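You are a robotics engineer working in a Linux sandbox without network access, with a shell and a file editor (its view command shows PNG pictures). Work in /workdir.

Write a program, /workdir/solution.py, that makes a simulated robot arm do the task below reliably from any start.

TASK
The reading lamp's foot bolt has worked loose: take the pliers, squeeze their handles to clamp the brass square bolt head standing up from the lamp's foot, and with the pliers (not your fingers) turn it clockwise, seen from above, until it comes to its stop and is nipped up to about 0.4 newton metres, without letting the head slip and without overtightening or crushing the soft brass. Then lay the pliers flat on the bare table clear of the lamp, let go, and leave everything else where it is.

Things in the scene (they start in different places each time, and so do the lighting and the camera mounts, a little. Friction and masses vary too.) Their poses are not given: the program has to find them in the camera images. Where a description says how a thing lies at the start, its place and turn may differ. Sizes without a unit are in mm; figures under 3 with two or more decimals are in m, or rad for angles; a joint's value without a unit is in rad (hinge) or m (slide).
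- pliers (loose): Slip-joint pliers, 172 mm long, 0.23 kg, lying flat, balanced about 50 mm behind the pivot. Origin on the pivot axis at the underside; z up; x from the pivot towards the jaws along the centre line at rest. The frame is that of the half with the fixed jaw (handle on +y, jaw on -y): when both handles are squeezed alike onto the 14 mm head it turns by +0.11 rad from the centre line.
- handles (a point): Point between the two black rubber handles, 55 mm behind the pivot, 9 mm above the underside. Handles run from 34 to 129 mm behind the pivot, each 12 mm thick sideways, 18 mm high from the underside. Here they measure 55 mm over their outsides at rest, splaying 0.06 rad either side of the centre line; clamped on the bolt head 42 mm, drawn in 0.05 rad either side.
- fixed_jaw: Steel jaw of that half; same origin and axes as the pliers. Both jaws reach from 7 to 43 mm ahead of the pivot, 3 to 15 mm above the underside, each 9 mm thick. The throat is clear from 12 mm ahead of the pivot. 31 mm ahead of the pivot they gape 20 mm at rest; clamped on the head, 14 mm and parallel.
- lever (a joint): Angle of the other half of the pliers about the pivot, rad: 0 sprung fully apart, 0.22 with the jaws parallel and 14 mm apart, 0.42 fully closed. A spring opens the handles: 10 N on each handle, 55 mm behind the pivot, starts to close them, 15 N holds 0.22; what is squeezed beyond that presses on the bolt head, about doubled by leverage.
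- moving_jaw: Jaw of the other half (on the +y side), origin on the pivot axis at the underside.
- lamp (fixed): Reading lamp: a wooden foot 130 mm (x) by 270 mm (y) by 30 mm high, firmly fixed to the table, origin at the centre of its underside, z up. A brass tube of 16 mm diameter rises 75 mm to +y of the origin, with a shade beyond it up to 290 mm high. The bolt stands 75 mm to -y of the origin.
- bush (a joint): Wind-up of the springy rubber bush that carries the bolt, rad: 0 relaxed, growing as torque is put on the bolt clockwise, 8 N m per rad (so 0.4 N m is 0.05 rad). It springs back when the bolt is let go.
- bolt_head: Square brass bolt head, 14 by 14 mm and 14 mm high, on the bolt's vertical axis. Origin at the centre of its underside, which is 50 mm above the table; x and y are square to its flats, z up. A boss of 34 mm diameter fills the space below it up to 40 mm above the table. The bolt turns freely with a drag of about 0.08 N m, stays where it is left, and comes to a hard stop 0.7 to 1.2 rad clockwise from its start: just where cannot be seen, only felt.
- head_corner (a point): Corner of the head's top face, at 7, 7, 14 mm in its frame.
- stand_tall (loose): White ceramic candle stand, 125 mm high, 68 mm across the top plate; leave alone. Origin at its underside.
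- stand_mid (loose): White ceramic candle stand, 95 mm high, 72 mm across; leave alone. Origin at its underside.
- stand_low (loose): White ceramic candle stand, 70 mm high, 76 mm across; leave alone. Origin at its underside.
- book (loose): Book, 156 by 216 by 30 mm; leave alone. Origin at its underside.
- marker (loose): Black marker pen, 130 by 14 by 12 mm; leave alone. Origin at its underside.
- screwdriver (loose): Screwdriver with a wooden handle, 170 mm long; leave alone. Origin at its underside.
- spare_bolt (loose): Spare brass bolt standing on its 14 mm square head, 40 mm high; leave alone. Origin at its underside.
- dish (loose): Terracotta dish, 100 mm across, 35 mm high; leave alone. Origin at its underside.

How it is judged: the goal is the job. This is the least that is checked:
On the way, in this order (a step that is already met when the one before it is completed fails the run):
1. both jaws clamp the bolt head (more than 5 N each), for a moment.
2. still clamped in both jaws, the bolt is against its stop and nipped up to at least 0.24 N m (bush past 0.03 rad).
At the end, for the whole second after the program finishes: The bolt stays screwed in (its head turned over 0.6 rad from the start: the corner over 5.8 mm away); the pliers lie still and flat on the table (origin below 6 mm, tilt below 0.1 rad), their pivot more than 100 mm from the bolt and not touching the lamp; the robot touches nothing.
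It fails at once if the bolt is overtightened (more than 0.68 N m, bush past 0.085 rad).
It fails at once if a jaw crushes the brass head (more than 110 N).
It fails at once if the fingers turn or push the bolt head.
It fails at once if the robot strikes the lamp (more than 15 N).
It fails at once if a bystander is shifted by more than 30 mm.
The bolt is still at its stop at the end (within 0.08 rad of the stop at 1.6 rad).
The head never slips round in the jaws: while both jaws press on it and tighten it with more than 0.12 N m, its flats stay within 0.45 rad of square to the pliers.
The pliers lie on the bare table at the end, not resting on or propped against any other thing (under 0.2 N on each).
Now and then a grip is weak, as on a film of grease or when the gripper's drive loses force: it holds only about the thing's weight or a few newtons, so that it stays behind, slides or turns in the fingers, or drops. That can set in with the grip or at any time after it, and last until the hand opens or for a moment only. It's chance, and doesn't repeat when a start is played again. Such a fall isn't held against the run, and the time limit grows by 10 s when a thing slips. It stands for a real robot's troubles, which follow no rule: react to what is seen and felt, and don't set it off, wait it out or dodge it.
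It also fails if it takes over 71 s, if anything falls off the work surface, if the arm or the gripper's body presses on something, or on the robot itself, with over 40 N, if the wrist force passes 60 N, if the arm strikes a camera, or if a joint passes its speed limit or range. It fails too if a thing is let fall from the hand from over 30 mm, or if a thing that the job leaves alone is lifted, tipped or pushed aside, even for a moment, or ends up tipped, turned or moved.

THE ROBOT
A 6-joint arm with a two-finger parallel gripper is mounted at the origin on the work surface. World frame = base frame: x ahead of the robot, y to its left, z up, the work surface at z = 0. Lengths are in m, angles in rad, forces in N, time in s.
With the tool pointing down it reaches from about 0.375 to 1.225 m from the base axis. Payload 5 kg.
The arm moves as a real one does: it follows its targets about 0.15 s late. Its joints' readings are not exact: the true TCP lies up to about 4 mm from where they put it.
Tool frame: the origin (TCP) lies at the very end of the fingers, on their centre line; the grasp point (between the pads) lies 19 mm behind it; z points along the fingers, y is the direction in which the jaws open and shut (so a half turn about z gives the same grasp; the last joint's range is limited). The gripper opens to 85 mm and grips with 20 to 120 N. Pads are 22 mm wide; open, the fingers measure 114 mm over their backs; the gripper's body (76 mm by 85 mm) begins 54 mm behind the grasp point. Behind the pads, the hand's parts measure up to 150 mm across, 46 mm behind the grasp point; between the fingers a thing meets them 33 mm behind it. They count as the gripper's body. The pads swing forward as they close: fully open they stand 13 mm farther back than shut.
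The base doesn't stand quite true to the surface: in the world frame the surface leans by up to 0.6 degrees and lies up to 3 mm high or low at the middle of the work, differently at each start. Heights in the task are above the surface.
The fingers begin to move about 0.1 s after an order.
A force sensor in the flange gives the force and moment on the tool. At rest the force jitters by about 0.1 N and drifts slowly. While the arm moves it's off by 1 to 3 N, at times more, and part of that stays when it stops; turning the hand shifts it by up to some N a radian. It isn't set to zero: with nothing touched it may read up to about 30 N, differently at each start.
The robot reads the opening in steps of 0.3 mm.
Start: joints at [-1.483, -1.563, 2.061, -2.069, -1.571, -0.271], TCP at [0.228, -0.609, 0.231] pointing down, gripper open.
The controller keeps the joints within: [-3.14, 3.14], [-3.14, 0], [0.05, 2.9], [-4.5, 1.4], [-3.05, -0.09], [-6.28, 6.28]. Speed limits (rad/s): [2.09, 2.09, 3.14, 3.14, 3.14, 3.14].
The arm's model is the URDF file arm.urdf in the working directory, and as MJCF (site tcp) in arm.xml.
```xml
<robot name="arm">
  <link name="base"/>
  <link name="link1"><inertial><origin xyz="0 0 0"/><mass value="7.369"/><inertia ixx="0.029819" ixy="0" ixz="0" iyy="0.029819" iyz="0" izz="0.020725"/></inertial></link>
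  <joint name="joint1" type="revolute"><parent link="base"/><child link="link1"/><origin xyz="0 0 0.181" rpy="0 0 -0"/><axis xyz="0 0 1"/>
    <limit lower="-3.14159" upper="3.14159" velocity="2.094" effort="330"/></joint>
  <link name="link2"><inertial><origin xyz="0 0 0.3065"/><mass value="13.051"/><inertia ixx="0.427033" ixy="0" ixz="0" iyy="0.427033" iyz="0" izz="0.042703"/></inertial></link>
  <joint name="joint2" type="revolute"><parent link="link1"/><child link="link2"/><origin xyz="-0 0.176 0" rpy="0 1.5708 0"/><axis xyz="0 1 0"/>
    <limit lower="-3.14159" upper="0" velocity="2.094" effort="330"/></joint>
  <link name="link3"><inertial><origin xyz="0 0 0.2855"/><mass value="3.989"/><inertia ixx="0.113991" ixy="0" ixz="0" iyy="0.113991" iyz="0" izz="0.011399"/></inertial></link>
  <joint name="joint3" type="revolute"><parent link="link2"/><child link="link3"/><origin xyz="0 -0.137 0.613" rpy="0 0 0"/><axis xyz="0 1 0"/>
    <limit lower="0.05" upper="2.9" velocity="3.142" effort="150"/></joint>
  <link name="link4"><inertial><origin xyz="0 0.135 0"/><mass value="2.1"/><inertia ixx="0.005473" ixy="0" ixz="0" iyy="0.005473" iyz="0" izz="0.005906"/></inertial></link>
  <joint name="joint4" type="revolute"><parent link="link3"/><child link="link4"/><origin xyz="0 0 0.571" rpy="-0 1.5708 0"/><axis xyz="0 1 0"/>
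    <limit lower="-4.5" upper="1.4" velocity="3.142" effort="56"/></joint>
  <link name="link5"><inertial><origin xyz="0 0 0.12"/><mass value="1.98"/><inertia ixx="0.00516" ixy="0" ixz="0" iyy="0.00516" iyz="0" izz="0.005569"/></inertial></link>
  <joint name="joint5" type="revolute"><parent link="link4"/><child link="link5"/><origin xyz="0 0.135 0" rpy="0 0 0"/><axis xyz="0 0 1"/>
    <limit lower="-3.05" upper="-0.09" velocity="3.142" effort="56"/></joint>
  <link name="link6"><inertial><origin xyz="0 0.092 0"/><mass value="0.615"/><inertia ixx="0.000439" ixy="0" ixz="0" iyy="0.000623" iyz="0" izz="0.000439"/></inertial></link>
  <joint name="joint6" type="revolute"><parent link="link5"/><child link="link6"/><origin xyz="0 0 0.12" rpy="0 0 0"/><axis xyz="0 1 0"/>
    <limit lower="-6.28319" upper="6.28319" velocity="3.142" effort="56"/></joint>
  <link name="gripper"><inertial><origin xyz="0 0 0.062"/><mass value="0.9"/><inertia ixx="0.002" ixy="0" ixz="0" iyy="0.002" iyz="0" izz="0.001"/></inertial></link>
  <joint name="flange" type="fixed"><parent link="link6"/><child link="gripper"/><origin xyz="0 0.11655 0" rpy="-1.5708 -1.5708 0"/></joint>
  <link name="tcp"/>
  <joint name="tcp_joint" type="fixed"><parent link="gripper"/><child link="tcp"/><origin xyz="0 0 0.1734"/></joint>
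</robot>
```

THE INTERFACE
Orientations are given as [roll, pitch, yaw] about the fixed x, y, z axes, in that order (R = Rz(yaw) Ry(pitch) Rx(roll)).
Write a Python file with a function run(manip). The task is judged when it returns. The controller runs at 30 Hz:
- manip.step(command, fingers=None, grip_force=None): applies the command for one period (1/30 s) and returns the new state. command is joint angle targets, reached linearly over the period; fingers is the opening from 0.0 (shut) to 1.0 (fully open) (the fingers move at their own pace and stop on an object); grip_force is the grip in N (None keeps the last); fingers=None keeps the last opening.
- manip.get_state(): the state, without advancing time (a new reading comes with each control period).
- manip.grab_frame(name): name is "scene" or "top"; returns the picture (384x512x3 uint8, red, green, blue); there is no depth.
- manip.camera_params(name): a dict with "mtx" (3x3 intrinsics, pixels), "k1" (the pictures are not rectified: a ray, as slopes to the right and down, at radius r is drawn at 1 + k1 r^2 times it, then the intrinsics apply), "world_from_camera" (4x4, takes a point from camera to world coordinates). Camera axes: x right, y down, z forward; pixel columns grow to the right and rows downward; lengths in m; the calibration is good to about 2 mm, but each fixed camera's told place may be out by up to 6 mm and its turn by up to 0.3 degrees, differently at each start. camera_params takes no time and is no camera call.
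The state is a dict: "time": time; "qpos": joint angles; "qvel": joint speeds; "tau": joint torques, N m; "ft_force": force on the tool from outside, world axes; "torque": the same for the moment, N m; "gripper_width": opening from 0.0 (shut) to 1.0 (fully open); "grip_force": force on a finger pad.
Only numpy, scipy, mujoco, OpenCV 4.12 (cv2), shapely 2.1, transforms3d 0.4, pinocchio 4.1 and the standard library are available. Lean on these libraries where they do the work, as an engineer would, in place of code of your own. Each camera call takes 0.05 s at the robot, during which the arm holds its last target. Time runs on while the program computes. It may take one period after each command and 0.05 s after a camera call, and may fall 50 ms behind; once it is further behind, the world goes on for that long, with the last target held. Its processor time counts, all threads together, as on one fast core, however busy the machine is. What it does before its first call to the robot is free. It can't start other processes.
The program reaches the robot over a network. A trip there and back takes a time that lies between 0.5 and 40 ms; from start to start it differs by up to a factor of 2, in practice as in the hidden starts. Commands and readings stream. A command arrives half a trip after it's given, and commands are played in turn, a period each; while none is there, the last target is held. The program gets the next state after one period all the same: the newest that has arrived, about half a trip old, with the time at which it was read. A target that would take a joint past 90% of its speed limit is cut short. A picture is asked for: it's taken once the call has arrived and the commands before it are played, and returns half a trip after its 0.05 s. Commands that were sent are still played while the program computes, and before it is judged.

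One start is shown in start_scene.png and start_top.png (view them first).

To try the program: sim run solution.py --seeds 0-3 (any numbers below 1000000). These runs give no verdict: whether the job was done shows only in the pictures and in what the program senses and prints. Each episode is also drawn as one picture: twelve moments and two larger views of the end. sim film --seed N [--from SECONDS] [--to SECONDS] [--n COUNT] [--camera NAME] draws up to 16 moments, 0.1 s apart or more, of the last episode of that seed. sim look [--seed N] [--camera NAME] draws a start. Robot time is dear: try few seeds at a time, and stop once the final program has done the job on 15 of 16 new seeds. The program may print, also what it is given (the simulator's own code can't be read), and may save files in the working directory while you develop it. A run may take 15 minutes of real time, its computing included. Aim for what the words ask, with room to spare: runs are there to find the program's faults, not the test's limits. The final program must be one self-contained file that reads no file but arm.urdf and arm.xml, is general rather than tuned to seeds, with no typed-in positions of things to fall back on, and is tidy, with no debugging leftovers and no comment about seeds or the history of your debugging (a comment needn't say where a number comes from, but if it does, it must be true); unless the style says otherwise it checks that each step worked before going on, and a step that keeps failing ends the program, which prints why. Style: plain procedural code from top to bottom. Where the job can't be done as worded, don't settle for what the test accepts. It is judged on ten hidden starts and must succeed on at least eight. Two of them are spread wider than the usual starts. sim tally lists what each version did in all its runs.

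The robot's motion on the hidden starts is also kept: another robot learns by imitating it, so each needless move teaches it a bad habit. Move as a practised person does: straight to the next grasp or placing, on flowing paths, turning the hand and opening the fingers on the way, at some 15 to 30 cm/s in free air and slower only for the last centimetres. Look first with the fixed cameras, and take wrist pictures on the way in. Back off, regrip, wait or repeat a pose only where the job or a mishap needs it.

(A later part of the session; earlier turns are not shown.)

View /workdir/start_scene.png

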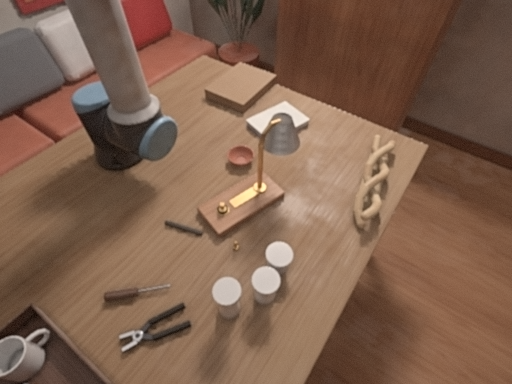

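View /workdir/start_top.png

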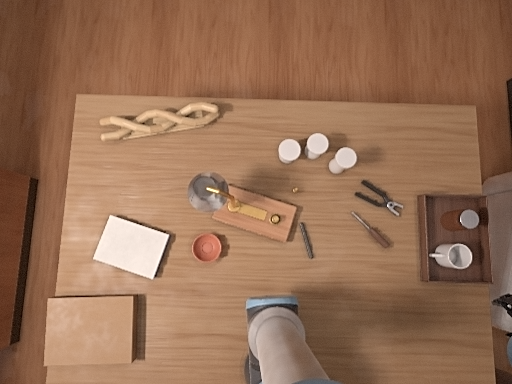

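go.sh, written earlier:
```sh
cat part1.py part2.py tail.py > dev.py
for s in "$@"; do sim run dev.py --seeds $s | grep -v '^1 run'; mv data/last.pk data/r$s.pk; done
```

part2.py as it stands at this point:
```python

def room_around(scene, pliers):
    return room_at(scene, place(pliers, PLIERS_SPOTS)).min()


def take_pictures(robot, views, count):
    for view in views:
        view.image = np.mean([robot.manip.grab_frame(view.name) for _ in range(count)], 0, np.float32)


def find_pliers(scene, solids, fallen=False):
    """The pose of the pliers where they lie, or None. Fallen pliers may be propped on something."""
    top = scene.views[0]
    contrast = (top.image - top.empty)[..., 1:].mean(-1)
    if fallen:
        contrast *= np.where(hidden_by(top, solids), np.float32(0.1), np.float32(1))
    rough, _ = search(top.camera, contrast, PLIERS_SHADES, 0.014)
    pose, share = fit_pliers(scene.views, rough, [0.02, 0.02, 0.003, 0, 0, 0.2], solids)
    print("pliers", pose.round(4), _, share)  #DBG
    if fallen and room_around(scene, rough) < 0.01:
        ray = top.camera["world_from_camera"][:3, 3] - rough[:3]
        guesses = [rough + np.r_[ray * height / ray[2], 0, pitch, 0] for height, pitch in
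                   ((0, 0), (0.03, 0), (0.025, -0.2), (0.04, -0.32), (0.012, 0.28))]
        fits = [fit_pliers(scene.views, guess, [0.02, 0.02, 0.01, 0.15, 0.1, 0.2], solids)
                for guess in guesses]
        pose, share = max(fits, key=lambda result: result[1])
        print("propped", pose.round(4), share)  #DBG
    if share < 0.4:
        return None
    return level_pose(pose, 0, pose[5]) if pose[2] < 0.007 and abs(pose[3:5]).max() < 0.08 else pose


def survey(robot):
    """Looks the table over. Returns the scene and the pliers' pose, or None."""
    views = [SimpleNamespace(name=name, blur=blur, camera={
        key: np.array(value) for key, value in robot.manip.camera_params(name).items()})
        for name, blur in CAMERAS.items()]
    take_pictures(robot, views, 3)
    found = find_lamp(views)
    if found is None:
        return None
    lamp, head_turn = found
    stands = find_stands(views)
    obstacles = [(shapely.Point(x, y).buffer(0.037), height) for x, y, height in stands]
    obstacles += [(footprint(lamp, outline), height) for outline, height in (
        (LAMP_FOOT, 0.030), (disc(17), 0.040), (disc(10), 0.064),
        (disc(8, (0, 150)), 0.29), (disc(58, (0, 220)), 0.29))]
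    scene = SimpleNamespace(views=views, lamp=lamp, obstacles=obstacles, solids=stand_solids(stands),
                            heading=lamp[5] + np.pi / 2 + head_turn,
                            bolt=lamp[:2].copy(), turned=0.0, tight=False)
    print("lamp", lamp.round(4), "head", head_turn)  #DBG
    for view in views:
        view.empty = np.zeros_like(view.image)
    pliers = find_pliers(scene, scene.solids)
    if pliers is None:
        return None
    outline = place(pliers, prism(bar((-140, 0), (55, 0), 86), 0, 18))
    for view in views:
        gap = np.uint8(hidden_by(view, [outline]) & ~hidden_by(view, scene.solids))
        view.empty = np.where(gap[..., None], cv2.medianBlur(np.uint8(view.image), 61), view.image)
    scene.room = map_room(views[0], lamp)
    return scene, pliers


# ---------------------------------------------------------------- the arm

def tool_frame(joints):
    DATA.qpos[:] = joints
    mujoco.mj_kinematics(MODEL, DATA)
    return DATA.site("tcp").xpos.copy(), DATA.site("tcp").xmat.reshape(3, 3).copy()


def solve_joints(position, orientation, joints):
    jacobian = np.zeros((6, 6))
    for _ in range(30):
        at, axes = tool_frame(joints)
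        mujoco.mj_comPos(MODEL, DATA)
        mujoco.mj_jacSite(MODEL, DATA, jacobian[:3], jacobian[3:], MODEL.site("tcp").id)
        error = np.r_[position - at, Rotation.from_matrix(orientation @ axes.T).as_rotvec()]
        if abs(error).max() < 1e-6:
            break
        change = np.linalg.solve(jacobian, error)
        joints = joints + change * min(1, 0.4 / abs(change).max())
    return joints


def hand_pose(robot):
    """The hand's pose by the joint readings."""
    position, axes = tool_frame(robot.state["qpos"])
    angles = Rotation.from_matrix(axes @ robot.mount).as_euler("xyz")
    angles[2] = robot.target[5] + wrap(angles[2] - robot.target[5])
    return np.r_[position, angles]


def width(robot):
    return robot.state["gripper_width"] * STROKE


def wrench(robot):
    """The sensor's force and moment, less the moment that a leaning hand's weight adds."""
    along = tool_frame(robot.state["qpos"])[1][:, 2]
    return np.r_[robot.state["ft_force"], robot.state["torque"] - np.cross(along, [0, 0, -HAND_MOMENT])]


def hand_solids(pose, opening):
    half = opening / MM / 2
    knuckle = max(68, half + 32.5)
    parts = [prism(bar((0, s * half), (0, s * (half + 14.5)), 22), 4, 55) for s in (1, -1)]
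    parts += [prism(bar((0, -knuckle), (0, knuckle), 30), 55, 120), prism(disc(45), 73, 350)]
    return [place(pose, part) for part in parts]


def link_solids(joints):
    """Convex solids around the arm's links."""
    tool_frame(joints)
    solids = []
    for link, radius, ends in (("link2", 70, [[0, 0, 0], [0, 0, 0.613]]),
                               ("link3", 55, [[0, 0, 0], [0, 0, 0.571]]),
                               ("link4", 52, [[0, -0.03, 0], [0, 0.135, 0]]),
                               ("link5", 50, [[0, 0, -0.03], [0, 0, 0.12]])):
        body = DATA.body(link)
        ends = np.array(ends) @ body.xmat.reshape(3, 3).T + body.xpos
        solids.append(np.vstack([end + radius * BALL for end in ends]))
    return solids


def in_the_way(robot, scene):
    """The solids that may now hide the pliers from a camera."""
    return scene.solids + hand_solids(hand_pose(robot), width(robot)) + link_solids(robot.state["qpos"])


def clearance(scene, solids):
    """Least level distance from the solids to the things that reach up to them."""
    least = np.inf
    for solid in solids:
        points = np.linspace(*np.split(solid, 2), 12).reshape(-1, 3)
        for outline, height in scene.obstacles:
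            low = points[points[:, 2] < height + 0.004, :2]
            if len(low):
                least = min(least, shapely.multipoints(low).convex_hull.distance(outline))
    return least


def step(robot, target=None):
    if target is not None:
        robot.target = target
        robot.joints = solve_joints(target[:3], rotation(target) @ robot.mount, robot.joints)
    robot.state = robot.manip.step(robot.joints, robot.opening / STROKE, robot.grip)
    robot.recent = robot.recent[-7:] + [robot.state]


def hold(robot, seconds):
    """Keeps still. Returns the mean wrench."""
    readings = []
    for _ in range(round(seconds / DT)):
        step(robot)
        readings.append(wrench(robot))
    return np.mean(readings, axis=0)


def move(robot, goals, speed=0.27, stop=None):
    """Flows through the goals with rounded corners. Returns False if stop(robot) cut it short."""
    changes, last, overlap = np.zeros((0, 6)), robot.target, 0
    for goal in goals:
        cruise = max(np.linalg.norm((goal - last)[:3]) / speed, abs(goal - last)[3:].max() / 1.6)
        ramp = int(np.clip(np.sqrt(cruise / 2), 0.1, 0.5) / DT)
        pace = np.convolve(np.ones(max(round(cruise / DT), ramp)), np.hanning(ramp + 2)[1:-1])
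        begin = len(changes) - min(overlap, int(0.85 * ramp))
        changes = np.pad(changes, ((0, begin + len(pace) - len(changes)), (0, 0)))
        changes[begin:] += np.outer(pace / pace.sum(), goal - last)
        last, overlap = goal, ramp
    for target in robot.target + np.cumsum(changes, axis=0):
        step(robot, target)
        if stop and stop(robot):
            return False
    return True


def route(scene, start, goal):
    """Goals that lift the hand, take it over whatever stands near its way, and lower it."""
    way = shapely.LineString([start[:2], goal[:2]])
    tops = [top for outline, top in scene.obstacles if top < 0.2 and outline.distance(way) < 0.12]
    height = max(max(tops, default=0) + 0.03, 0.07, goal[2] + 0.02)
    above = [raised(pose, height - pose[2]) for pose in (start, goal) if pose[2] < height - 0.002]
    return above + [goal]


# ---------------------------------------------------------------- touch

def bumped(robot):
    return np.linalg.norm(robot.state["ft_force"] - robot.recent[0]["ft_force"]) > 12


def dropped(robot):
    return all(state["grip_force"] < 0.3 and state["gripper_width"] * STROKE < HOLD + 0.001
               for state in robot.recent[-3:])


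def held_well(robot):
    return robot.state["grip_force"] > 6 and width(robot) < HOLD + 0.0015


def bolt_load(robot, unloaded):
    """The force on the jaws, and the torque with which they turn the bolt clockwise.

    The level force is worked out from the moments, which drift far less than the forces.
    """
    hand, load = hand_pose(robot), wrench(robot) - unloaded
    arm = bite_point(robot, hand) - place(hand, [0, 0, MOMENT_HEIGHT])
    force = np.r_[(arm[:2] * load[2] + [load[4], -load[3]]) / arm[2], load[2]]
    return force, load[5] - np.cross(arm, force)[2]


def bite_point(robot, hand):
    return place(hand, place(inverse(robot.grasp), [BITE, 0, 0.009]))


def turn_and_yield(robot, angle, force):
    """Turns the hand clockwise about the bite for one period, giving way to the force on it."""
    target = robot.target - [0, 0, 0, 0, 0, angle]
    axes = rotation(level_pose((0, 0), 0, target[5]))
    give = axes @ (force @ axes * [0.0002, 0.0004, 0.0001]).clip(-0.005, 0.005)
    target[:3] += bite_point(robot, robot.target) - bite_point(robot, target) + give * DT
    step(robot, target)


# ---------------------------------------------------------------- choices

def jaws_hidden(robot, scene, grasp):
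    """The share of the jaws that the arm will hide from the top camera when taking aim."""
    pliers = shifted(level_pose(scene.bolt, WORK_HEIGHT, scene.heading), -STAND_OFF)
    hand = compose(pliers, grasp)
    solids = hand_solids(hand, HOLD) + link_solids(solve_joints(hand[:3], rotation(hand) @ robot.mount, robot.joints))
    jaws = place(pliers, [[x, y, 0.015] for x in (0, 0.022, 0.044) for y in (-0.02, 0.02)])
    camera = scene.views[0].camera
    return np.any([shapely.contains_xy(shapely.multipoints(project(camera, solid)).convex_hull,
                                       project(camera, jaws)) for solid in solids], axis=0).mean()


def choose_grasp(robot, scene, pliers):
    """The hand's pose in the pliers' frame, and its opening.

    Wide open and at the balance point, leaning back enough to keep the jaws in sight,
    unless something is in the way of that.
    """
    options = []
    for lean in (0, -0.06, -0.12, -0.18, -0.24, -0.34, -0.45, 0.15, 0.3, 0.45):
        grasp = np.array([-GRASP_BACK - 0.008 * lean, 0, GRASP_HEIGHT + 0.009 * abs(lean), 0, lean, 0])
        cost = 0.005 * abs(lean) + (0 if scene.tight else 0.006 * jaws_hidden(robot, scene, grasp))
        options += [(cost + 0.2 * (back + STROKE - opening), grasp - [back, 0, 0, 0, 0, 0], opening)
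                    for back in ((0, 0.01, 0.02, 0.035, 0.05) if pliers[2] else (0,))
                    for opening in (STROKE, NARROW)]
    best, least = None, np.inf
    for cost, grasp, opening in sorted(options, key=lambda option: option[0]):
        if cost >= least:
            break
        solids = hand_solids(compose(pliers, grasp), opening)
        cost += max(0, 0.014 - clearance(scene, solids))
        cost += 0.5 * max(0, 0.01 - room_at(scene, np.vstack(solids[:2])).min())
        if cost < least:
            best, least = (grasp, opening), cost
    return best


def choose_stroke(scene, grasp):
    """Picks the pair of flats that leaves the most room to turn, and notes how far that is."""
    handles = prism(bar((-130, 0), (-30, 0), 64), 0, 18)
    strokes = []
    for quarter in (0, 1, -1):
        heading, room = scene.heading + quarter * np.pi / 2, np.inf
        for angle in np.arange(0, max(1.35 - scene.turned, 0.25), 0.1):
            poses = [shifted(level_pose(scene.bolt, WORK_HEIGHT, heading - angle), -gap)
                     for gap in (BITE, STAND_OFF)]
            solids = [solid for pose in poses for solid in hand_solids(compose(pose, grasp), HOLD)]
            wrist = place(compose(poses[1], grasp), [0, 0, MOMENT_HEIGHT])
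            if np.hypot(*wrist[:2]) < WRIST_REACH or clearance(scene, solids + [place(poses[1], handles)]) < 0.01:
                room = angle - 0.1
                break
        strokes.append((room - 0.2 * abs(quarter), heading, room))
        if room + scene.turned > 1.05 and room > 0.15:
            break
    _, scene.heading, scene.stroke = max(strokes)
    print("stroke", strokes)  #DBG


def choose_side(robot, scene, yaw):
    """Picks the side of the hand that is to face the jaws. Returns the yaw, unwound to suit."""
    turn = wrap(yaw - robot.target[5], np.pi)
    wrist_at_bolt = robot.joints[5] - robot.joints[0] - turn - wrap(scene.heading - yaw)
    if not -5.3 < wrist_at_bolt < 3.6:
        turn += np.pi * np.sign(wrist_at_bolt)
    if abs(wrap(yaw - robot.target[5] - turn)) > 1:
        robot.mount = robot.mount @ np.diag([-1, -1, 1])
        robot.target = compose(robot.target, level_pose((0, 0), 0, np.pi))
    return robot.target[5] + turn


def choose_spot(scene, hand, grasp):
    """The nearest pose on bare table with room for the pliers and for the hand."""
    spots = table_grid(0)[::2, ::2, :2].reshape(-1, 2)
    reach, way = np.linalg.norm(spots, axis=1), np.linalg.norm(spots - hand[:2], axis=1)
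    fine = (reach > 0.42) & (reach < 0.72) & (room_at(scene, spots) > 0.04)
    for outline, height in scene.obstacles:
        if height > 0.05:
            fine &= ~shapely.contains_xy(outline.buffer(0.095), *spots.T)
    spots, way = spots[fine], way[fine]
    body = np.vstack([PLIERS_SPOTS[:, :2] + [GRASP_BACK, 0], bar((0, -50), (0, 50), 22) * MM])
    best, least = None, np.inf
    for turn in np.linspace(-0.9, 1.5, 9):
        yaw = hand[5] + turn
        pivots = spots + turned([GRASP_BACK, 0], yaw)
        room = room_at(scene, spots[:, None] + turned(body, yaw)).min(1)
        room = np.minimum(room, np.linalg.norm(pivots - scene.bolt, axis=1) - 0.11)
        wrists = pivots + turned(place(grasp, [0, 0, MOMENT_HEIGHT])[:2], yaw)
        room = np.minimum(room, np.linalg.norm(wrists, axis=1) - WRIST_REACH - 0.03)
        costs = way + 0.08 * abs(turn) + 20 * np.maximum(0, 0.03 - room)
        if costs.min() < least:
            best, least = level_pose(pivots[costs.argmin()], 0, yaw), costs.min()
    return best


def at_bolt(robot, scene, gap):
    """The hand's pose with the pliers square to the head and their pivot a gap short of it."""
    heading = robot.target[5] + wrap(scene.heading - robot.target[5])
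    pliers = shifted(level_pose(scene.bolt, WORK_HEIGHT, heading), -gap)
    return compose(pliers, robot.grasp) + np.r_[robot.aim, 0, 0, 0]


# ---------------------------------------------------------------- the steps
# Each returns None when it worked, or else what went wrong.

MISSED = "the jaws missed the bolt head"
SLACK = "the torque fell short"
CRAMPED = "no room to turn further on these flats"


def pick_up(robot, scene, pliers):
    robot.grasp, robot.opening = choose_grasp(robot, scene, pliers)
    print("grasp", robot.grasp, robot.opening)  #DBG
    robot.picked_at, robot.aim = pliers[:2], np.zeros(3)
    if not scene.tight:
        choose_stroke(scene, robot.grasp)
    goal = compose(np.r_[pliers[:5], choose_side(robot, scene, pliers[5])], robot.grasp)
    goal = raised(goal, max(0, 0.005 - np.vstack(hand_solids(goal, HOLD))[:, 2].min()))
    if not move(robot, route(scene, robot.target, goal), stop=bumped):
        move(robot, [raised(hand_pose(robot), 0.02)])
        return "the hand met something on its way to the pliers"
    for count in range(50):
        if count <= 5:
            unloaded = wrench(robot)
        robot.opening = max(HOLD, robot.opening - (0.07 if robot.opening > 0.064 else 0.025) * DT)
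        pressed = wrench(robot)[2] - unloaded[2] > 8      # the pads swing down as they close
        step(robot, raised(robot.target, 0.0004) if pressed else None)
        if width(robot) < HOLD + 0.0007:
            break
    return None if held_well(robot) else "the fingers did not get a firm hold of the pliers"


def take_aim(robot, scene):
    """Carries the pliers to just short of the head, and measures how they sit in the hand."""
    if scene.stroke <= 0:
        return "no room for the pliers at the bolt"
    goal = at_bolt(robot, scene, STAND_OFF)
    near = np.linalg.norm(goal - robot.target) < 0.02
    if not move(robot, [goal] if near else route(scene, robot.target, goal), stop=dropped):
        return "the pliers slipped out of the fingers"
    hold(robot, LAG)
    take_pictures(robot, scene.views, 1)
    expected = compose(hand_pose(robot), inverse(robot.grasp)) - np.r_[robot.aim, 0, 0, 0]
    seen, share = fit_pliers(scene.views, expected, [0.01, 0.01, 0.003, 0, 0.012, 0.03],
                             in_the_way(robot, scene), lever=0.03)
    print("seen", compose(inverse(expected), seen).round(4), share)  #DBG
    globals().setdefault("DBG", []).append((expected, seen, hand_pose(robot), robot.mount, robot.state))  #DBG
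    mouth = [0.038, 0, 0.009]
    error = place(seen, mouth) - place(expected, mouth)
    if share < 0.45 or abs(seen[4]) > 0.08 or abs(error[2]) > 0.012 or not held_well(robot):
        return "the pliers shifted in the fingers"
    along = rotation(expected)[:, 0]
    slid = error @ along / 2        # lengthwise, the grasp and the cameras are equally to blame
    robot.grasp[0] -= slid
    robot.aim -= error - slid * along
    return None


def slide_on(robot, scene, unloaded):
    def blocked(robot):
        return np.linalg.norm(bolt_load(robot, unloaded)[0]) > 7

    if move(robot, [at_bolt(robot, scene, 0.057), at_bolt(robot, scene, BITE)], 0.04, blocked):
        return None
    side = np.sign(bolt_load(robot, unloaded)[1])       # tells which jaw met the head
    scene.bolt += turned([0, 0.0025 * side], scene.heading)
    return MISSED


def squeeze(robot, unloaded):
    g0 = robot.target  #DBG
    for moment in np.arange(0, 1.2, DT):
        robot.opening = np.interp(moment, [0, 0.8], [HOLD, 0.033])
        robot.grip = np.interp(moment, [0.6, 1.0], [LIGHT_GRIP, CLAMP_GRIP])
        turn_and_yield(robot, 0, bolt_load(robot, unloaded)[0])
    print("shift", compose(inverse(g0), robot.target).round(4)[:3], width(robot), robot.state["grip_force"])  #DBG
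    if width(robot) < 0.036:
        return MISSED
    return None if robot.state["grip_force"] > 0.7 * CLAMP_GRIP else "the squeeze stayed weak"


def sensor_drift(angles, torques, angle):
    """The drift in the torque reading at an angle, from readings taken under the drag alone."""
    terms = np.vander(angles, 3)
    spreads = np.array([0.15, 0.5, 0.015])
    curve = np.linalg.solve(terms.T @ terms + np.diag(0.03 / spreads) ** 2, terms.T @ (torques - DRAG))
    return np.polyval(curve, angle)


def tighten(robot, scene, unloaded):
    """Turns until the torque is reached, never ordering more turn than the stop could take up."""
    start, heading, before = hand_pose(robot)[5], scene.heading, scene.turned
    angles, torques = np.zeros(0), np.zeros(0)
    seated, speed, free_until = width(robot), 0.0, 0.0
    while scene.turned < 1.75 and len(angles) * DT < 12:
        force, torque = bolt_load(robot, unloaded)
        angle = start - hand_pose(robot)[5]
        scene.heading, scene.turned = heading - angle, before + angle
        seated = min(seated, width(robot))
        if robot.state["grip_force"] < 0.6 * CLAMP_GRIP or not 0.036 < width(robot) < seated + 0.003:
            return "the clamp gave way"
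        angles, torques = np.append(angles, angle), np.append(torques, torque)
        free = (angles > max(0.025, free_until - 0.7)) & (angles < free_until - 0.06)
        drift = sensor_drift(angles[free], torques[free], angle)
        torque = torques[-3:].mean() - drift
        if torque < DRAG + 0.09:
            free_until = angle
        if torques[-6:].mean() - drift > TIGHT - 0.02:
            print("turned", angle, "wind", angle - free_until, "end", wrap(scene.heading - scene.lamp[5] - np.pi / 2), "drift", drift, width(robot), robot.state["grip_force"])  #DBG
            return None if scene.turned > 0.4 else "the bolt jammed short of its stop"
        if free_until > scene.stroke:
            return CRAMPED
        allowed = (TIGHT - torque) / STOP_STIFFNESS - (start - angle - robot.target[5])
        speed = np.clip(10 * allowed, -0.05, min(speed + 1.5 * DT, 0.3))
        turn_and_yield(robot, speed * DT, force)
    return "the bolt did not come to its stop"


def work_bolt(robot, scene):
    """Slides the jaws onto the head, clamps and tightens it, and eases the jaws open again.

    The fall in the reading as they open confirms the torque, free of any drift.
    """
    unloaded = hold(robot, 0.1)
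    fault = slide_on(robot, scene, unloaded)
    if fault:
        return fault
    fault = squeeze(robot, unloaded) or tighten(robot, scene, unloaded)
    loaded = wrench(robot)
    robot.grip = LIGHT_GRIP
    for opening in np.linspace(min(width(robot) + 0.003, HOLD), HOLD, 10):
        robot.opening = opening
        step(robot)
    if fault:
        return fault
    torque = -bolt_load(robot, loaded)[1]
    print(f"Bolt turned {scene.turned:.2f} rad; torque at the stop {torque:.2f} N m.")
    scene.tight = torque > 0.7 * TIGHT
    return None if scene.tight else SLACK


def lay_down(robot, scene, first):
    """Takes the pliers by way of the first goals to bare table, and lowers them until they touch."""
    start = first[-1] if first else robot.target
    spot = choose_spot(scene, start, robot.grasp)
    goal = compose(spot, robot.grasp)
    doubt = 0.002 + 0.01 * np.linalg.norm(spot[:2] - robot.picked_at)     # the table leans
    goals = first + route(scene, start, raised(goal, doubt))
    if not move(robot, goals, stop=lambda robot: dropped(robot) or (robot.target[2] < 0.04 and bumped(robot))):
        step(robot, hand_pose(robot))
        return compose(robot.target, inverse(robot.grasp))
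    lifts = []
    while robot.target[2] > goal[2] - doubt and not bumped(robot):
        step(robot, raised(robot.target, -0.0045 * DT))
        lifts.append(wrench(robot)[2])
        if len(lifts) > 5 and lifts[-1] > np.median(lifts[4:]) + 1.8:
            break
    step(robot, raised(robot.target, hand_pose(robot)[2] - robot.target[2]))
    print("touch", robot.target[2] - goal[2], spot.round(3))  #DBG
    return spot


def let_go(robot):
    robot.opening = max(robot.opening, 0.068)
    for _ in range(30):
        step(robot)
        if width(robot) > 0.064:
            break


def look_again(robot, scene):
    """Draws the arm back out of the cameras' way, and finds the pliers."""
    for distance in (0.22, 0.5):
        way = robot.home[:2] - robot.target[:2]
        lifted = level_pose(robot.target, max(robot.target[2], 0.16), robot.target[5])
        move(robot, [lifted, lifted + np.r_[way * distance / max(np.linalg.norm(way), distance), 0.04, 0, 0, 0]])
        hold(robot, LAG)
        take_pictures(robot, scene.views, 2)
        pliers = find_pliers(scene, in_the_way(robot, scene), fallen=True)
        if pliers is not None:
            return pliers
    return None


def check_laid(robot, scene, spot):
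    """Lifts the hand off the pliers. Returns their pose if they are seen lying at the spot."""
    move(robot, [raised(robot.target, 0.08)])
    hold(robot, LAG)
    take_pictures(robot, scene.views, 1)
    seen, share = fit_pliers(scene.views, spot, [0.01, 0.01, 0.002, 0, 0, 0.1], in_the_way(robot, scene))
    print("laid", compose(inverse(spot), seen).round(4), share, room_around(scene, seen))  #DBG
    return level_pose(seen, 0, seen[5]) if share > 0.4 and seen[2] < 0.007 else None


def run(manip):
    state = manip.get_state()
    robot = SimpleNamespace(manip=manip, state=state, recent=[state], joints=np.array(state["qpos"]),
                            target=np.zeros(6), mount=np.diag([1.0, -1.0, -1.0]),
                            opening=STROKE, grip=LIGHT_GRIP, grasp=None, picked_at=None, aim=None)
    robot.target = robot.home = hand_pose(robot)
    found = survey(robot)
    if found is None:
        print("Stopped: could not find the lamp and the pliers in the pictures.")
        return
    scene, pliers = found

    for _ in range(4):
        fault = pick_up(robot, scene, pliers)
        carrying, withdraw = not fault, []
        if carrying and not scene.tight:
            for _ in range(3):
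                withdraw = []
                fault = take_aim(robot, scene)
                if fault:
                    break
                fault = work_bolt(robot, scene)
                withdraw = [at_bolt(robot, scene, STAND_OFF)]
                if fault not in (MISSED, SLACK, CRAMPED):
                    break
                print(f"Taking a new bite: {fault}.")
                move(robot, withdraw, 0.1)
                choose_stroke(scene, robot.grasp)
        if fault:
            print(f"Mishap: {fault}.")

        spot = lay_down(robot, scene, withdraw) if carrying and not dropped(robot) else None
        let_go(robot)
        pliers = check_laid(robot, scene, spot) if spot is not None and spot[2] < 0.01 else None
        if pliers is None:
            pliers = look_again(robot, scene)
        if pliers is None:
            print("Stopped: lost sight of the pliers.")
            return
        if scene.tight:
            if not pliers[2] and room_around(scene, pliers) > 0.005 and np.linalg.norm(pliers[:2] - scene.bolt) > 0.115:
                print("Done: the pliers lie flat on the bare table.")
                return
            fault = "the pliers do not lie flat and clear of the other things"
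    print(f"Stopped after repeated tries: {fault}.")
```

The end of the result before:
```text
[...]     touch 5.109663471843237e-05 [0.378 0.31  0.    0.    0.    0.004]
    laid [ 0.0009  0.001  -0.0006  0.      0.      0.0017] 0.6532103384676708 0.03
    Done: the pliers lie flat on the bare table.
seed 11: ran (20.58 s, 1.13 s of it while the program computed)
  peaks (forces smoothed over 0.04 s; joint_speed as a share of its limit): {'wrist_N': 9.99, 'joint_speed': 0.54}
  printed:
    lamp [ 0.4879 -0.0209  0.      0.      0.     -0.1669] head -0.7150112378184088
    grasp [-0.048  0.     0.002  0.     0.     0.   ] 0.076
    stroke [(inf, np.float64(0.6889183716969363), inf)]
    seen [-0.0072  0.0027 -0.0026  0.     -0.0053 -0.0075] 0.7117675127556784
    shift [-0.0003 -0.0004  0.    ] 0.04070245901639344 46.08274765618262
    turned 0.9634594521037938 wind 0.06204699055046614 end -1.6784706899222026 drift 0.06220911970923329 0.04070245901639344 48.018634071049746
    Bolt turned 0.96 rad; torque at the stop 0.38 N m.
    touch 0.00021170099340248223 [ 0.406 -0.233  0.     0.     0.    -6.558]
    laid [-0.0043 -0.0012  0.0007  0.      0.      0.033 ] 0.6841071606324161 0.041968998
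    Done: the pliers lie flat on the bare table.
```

```bash
cd /workdir; cat > ed.py <<'E'
def O(f):
    global s,fn
    fn=f;s=open(f).read()
def R(a,b):
    global s
    assert s.count(a)==1,(a,s.count(a)); s=s.replace(a,b);open(fn,'w').write(s)
def F(name,new):
    global s
    a=s.index("def "+name+"(");b=s.find("\n\n\n",a); s=s[:a]+new.strip("\n")+(s[b:] if b>0 else "\n");open(fn,'w').write(s)
E
python3 - <<'E'
from ed import *
O('part2.py')
R("    robot.picked_at, robot.aim = pliers[:2], np.zeros(3)\n","")
R('''    return None if held_well(robot) else "the fingers''','''    robot.picked_at, robot.table_height = pliers, robot.target[2] - compose(pliers, robot.grasp)[2]
    robot.aim = np.array([0, 0, robot.table_height])
    return None if held_well(robot) else "the fingers''')
R("    goal = compose(spot, robot.grasp)\n","    goal = raised(compose(spot, robot.grasp), robot.table_height)\n")
R("    doubt = 0.002 + 0.01 * np.linalg.norm(spot[:2] - robot.picked_at)     # the table leans\n","""    # The table's height is known only where the pliers lay flat on it, and it may lean.
    doubt = 0.009 if robot.picked_at[2] else 0.002 + 0.01 * np.linalg.norm((spot - robot.picked_at)[:2])
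""")
R("picked_at=None, aim=None","picked_at=None, table_height=0.0, aim=None")
E
bash go.sh 12 13 14 15 16 17 18 19 | grep -v -e drawn -e 'pliers \[' -e 'stroke \[(inf'
```

```text
seed 12: ran (20.02 s, 1.08 s of it while the program computed)
  peaks (forces smoothed over 0.04 s; joint_speed as a share of its limit): {'wrist_N': 13.23, 'joint_speed': 0.31}
  printed:
    lamp [ 0.698   0.0302  0.      0.      0.     -0.0638] head -0.5162285004417353
    grasp [-0.04752  0.       0.00254  0.      -0.06     0.     ] 0.085
    seen [-0.0002  0.0001 -0.0002 -0.     -0.0012  0.0041] 0.7857108814627636
    shift [-0.0002  0.0003  0.    ] 0.04070245901639344 45.52001073723659
    turned 1.131756299671764 wind 0.054681962118975136 end -1.6479848001134993 drift -0.59892069635194 0.04070245901639344 46.39260002528317
    Bolt turned 1.13 rad; torque at the stop 0.37 N m.
    touch 0.0002477257515714317 [ 0.588 -0.097  0.     0.     0.    -6.424]
    laid [-0.0015  0.0025  0.0003  0.      0.      0.0387] 0.5994795292352153 0.0259845
    Done: the pliers lie flat on the bare table.
seed 13: ran (22.73 s, 1.12 s of it while the program computed)
  peaks (forces smoothed over 0.04 s; joint_speed as a share of its limit): {'wrist_N': 13.44, 'joint_speed': 0.56}
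  printed:
    lamp [ 0.5912  0.1268  0.      0.      0.     -0.5649] head -0.20328023144292462
    grasp [-0.04704  0.       0.00308  0.      -0.12     0.     ] 0.085
    seen [ 0.0052  0.001  -0.0006 -0.     -0.0047  0.0039] 0.8159256350394367
    shift [-0.0003 -0.0001  0.    ] 0.039691217798594844 45.32661259872839
    turned 1.2898156278053747 wind 0.058580607311645494 end -1.4930958592482992 drift 0.2466253452002805 0.039691217798594844 45.729684359394014
    Bolt turned 1.29 rad; torque at the stop 0.39 N m.
    touch -0.00033144208782115957 [ 0.602 -0.112  0.     0.     0.    -6.77 ]
    laid [-0.0015  0.0029  0.0002  0.      0.      0.0483] 0.7264530419145865 0.031969
    Done: the pliers lie flat on the bare table.
seed 14: ran (21.03 s, 1.17 s of it while the program computed)
  peaks (forces smoothed over 0.04 s; joint_speed as a share of its limit): {'wrist_N': 13.57, 'joint_speed': 0.68}
  printed:
    lamp [0.5508 0.1847 0.     0.     0.     0.175 ] head -0.8877712340639898
    grasp [-0.04704  0.       0.00308  0.      -0.12     0.     ] 0.085
    seen [ 0.0036  0.0062 -0.0007  0.     -0.0031 -0.0033] 0.8015111828732469
    shift [-0.0003 -0.0004  0.0001] 0.0399440281030445 45.350767616182566
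    turned 1.0319870209128714 wind 0.049225395826301366 end -1.9197582549768613 drift -0.04694317738014371 0.0399440281030445 45.53533955477178
    Bolt turned 1.03 rad; torque at the stop 0.41 N m.
    touch -0.0002009749129083969 [ 5.470e-01  2.000e-03  0.000e+00  0.000e+00  0.000e+00 -6.457e+00]
    laid [-0.0049  0.004  -0.0011  0.      0.      0.0425] 0.66650059149893 0.031969
    Done: the pliers lie flat on the bare table.
seed 15: ran (19.34 s, 1.14 s of it while the program computed)
  peaks (forces smoothed over 0.04 s; joint_speed as a share of its limit): {'wrist_N': 7.96, 'joint_speed': 0.39}
  printed:
    lamp [0.6298 0.2107 0.     0.     0.     0.1956] head -0.70561627668105
    grasp [-0.04656  0.       0.00362  0.      -0.18     0.     ] 0.085
    seen [-0.001   0.0015 -0.0056 -0.      0.0024  0.017 ] 0.7228804455529471
    shift [-0.0002 -0.0005  0.    ] 0.039691217798594844 45.228107005823404
    turned 0.7796504460055758 wind 0.05619986715649716 end -1.4852667226866259 drift 0.05302486862259861 0.039691217798594844 45.8376226038672
    Bolt turned 0.78 rad; torque at the stop 0.37 N m.
    touch 0.003265612661348172 [ 0.646  0.063  0.     0.     0.    -6.002]
    laid [-0.0017  0.0014 -0.0002  0.      0.      0.0269] 0.8015418916011875 0.035
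    Done: the pliers lie flat on the bare table.
seed 16: ran (20.88 s, 1.15 s of it while the program computed)
  peaks (forces smoothed over 0.04 s; joint_speed as a share of its limit): {'wrist_N': 21.67, 'joint_speed': 0.31}
  printed:
    lamp [ 0.5775  0.0455  0.      0.      0.     -0.0018] head -0.3313768462253172
    grasp [-0.048  0.     0.002  0.     0.     0.   ] 0.085
    seen [-0.0013  0.0012  0.0005  0.      0.0001  0.0127] 0.766154121319887
    shift [-0.0003  0.0001  0.    ] 0.04070245901639344 45.3975632507354
    turned 1.2366645446585816 wind 0.05432679493915771 end -1.5680413908838988 drift 0.08633695812181245 0.04070245901639344 46.19748258031905
    Bolt turned 1.24 rad; torque at the stop 0.43 N m.
    touch -0.0016744156314602845 [ 0.518 -0.12   0.     0.     0.    -6.282]
    laid [-0.0011  0.0011  0.0002  0.      0.      0.046 ] 0.7738806816063006 0.032953497
    Done: the pliers lie flat on the bare table.
seed 17: ran (20.02 s, 1.22 s of it while the program computed)
  peaks (forces smoothed over 0.04 s; joint_speed as a share of its limit): {'wrist_N': 15.84, 'joint_speed': 0.38}
  printed:
    lamp [ 0.5792 -0.0311  0.      0.      0.     -0.4588] head -0.5001873865128983
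    grasp [-0.048  0.     0.002  0.     0.     0.   ] 0.085
    seen [ 0.001   0.0033 -0.0027  0.     -0.0034 -0.0206] 0.7457395780543024
    shift [-0.0003 -0.002   0.0001] 0.04019683840749414 45.33396785147488
    turned 1.093092952417713 wind 0.05271930577972839 end -1.5932803389306114 drift 0.0601923788546307 0.04019683840749414 45.913943708874285
    Bolt turned 1.09 rad; torque at the stop 0.39 N m.
    touch 0.0003574813832899039 [ 0.503 -0.182  0.     0.     0.    -6.764]
    laid [-0.0035  0.0022 -0.0002  0.      0.      0.017 ] 0.6543656483274034 0.032953497
    Done: the pliers lie flat on the bare table.
seed 18: ran (20.3 s, 1.13 s of it while the program computed)
  peaks (forces smoothed over 0.04 s; joint_speed as a share of its limit): {'wrist_N': 11.63, 'joint_speed': 0.41}
  printed:
    lamp [ 0.6439  0.1518  0.      0.      0.     -0.1694] head -0.6391466262296455
    grasp [-0.04656  0.       0.00362  0.      -0.18     0.     ] 0.085
    seen [ 0.0091 -0.0001 -0.0024 -0.      0.0015  0.0016] 0.6869759508490689
    shift [-0.0004 -0.0006  0.0001] 0.039185597189695553 45.2878054312896
    turned 0.8704783255023644 wind 0.0535926419003665 end -1.5096249517320097 drift -0.11621034044955147 0.039185597189695553 45.34813721431419
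    Bolt turned 0.87 rad; torque at the stop 0.38 N m.
    touch -0.00036121507066483836 [ 0.548 -0.135  0.     0.     0.    -0.108]
    laid [ 0.0008  0.0029 -0.0017  0.      0.      0.0285] 0.6229212744450036 0.03
    Done: the pliers lie flat on the bare table.
seed 19: ran (21.09 s, 1.12 s of it while the program computed)
  peaks (forces smoothed over 0.04 s; joint_speed as a share of its limit): {'wrist_N': 12.77, 'joint_speed': 0.43}
  printed:
    lamp [ 0.4541  0.1763  0.      0.      0.     -0.452 ] head -0.5990080139232207
    grasp [-0.04752  0.       0.00254  0.      -0.06     0.     ] 0.085
    seen [ 0.0066  0.0043 -0.0011  0.      0.0013 -0.019 ] 0.5971229657373556
    shift [-0.0003 -0.0011  0.    ] 0.039185597189695553 45.24672468658537
    turned 1.1105061010262538 wind 0.04908506735385054 end -1.7095141149494744 drift -0.1073674039691106 0.0389327868852459 45.218181379605085
    Bolt turned 1.11 rad; torque at the stop 0.38 N m.
    touch 0.0018259763765988372 [ 0.626 -0.014  0.     0.     0.    -0.291]
    laid [-0.0006  0.0033  0.0008  0.      0.      0.0442] 0.645930102756313 0.026968999
    Done: the pliers lie flat on the bare table.
```

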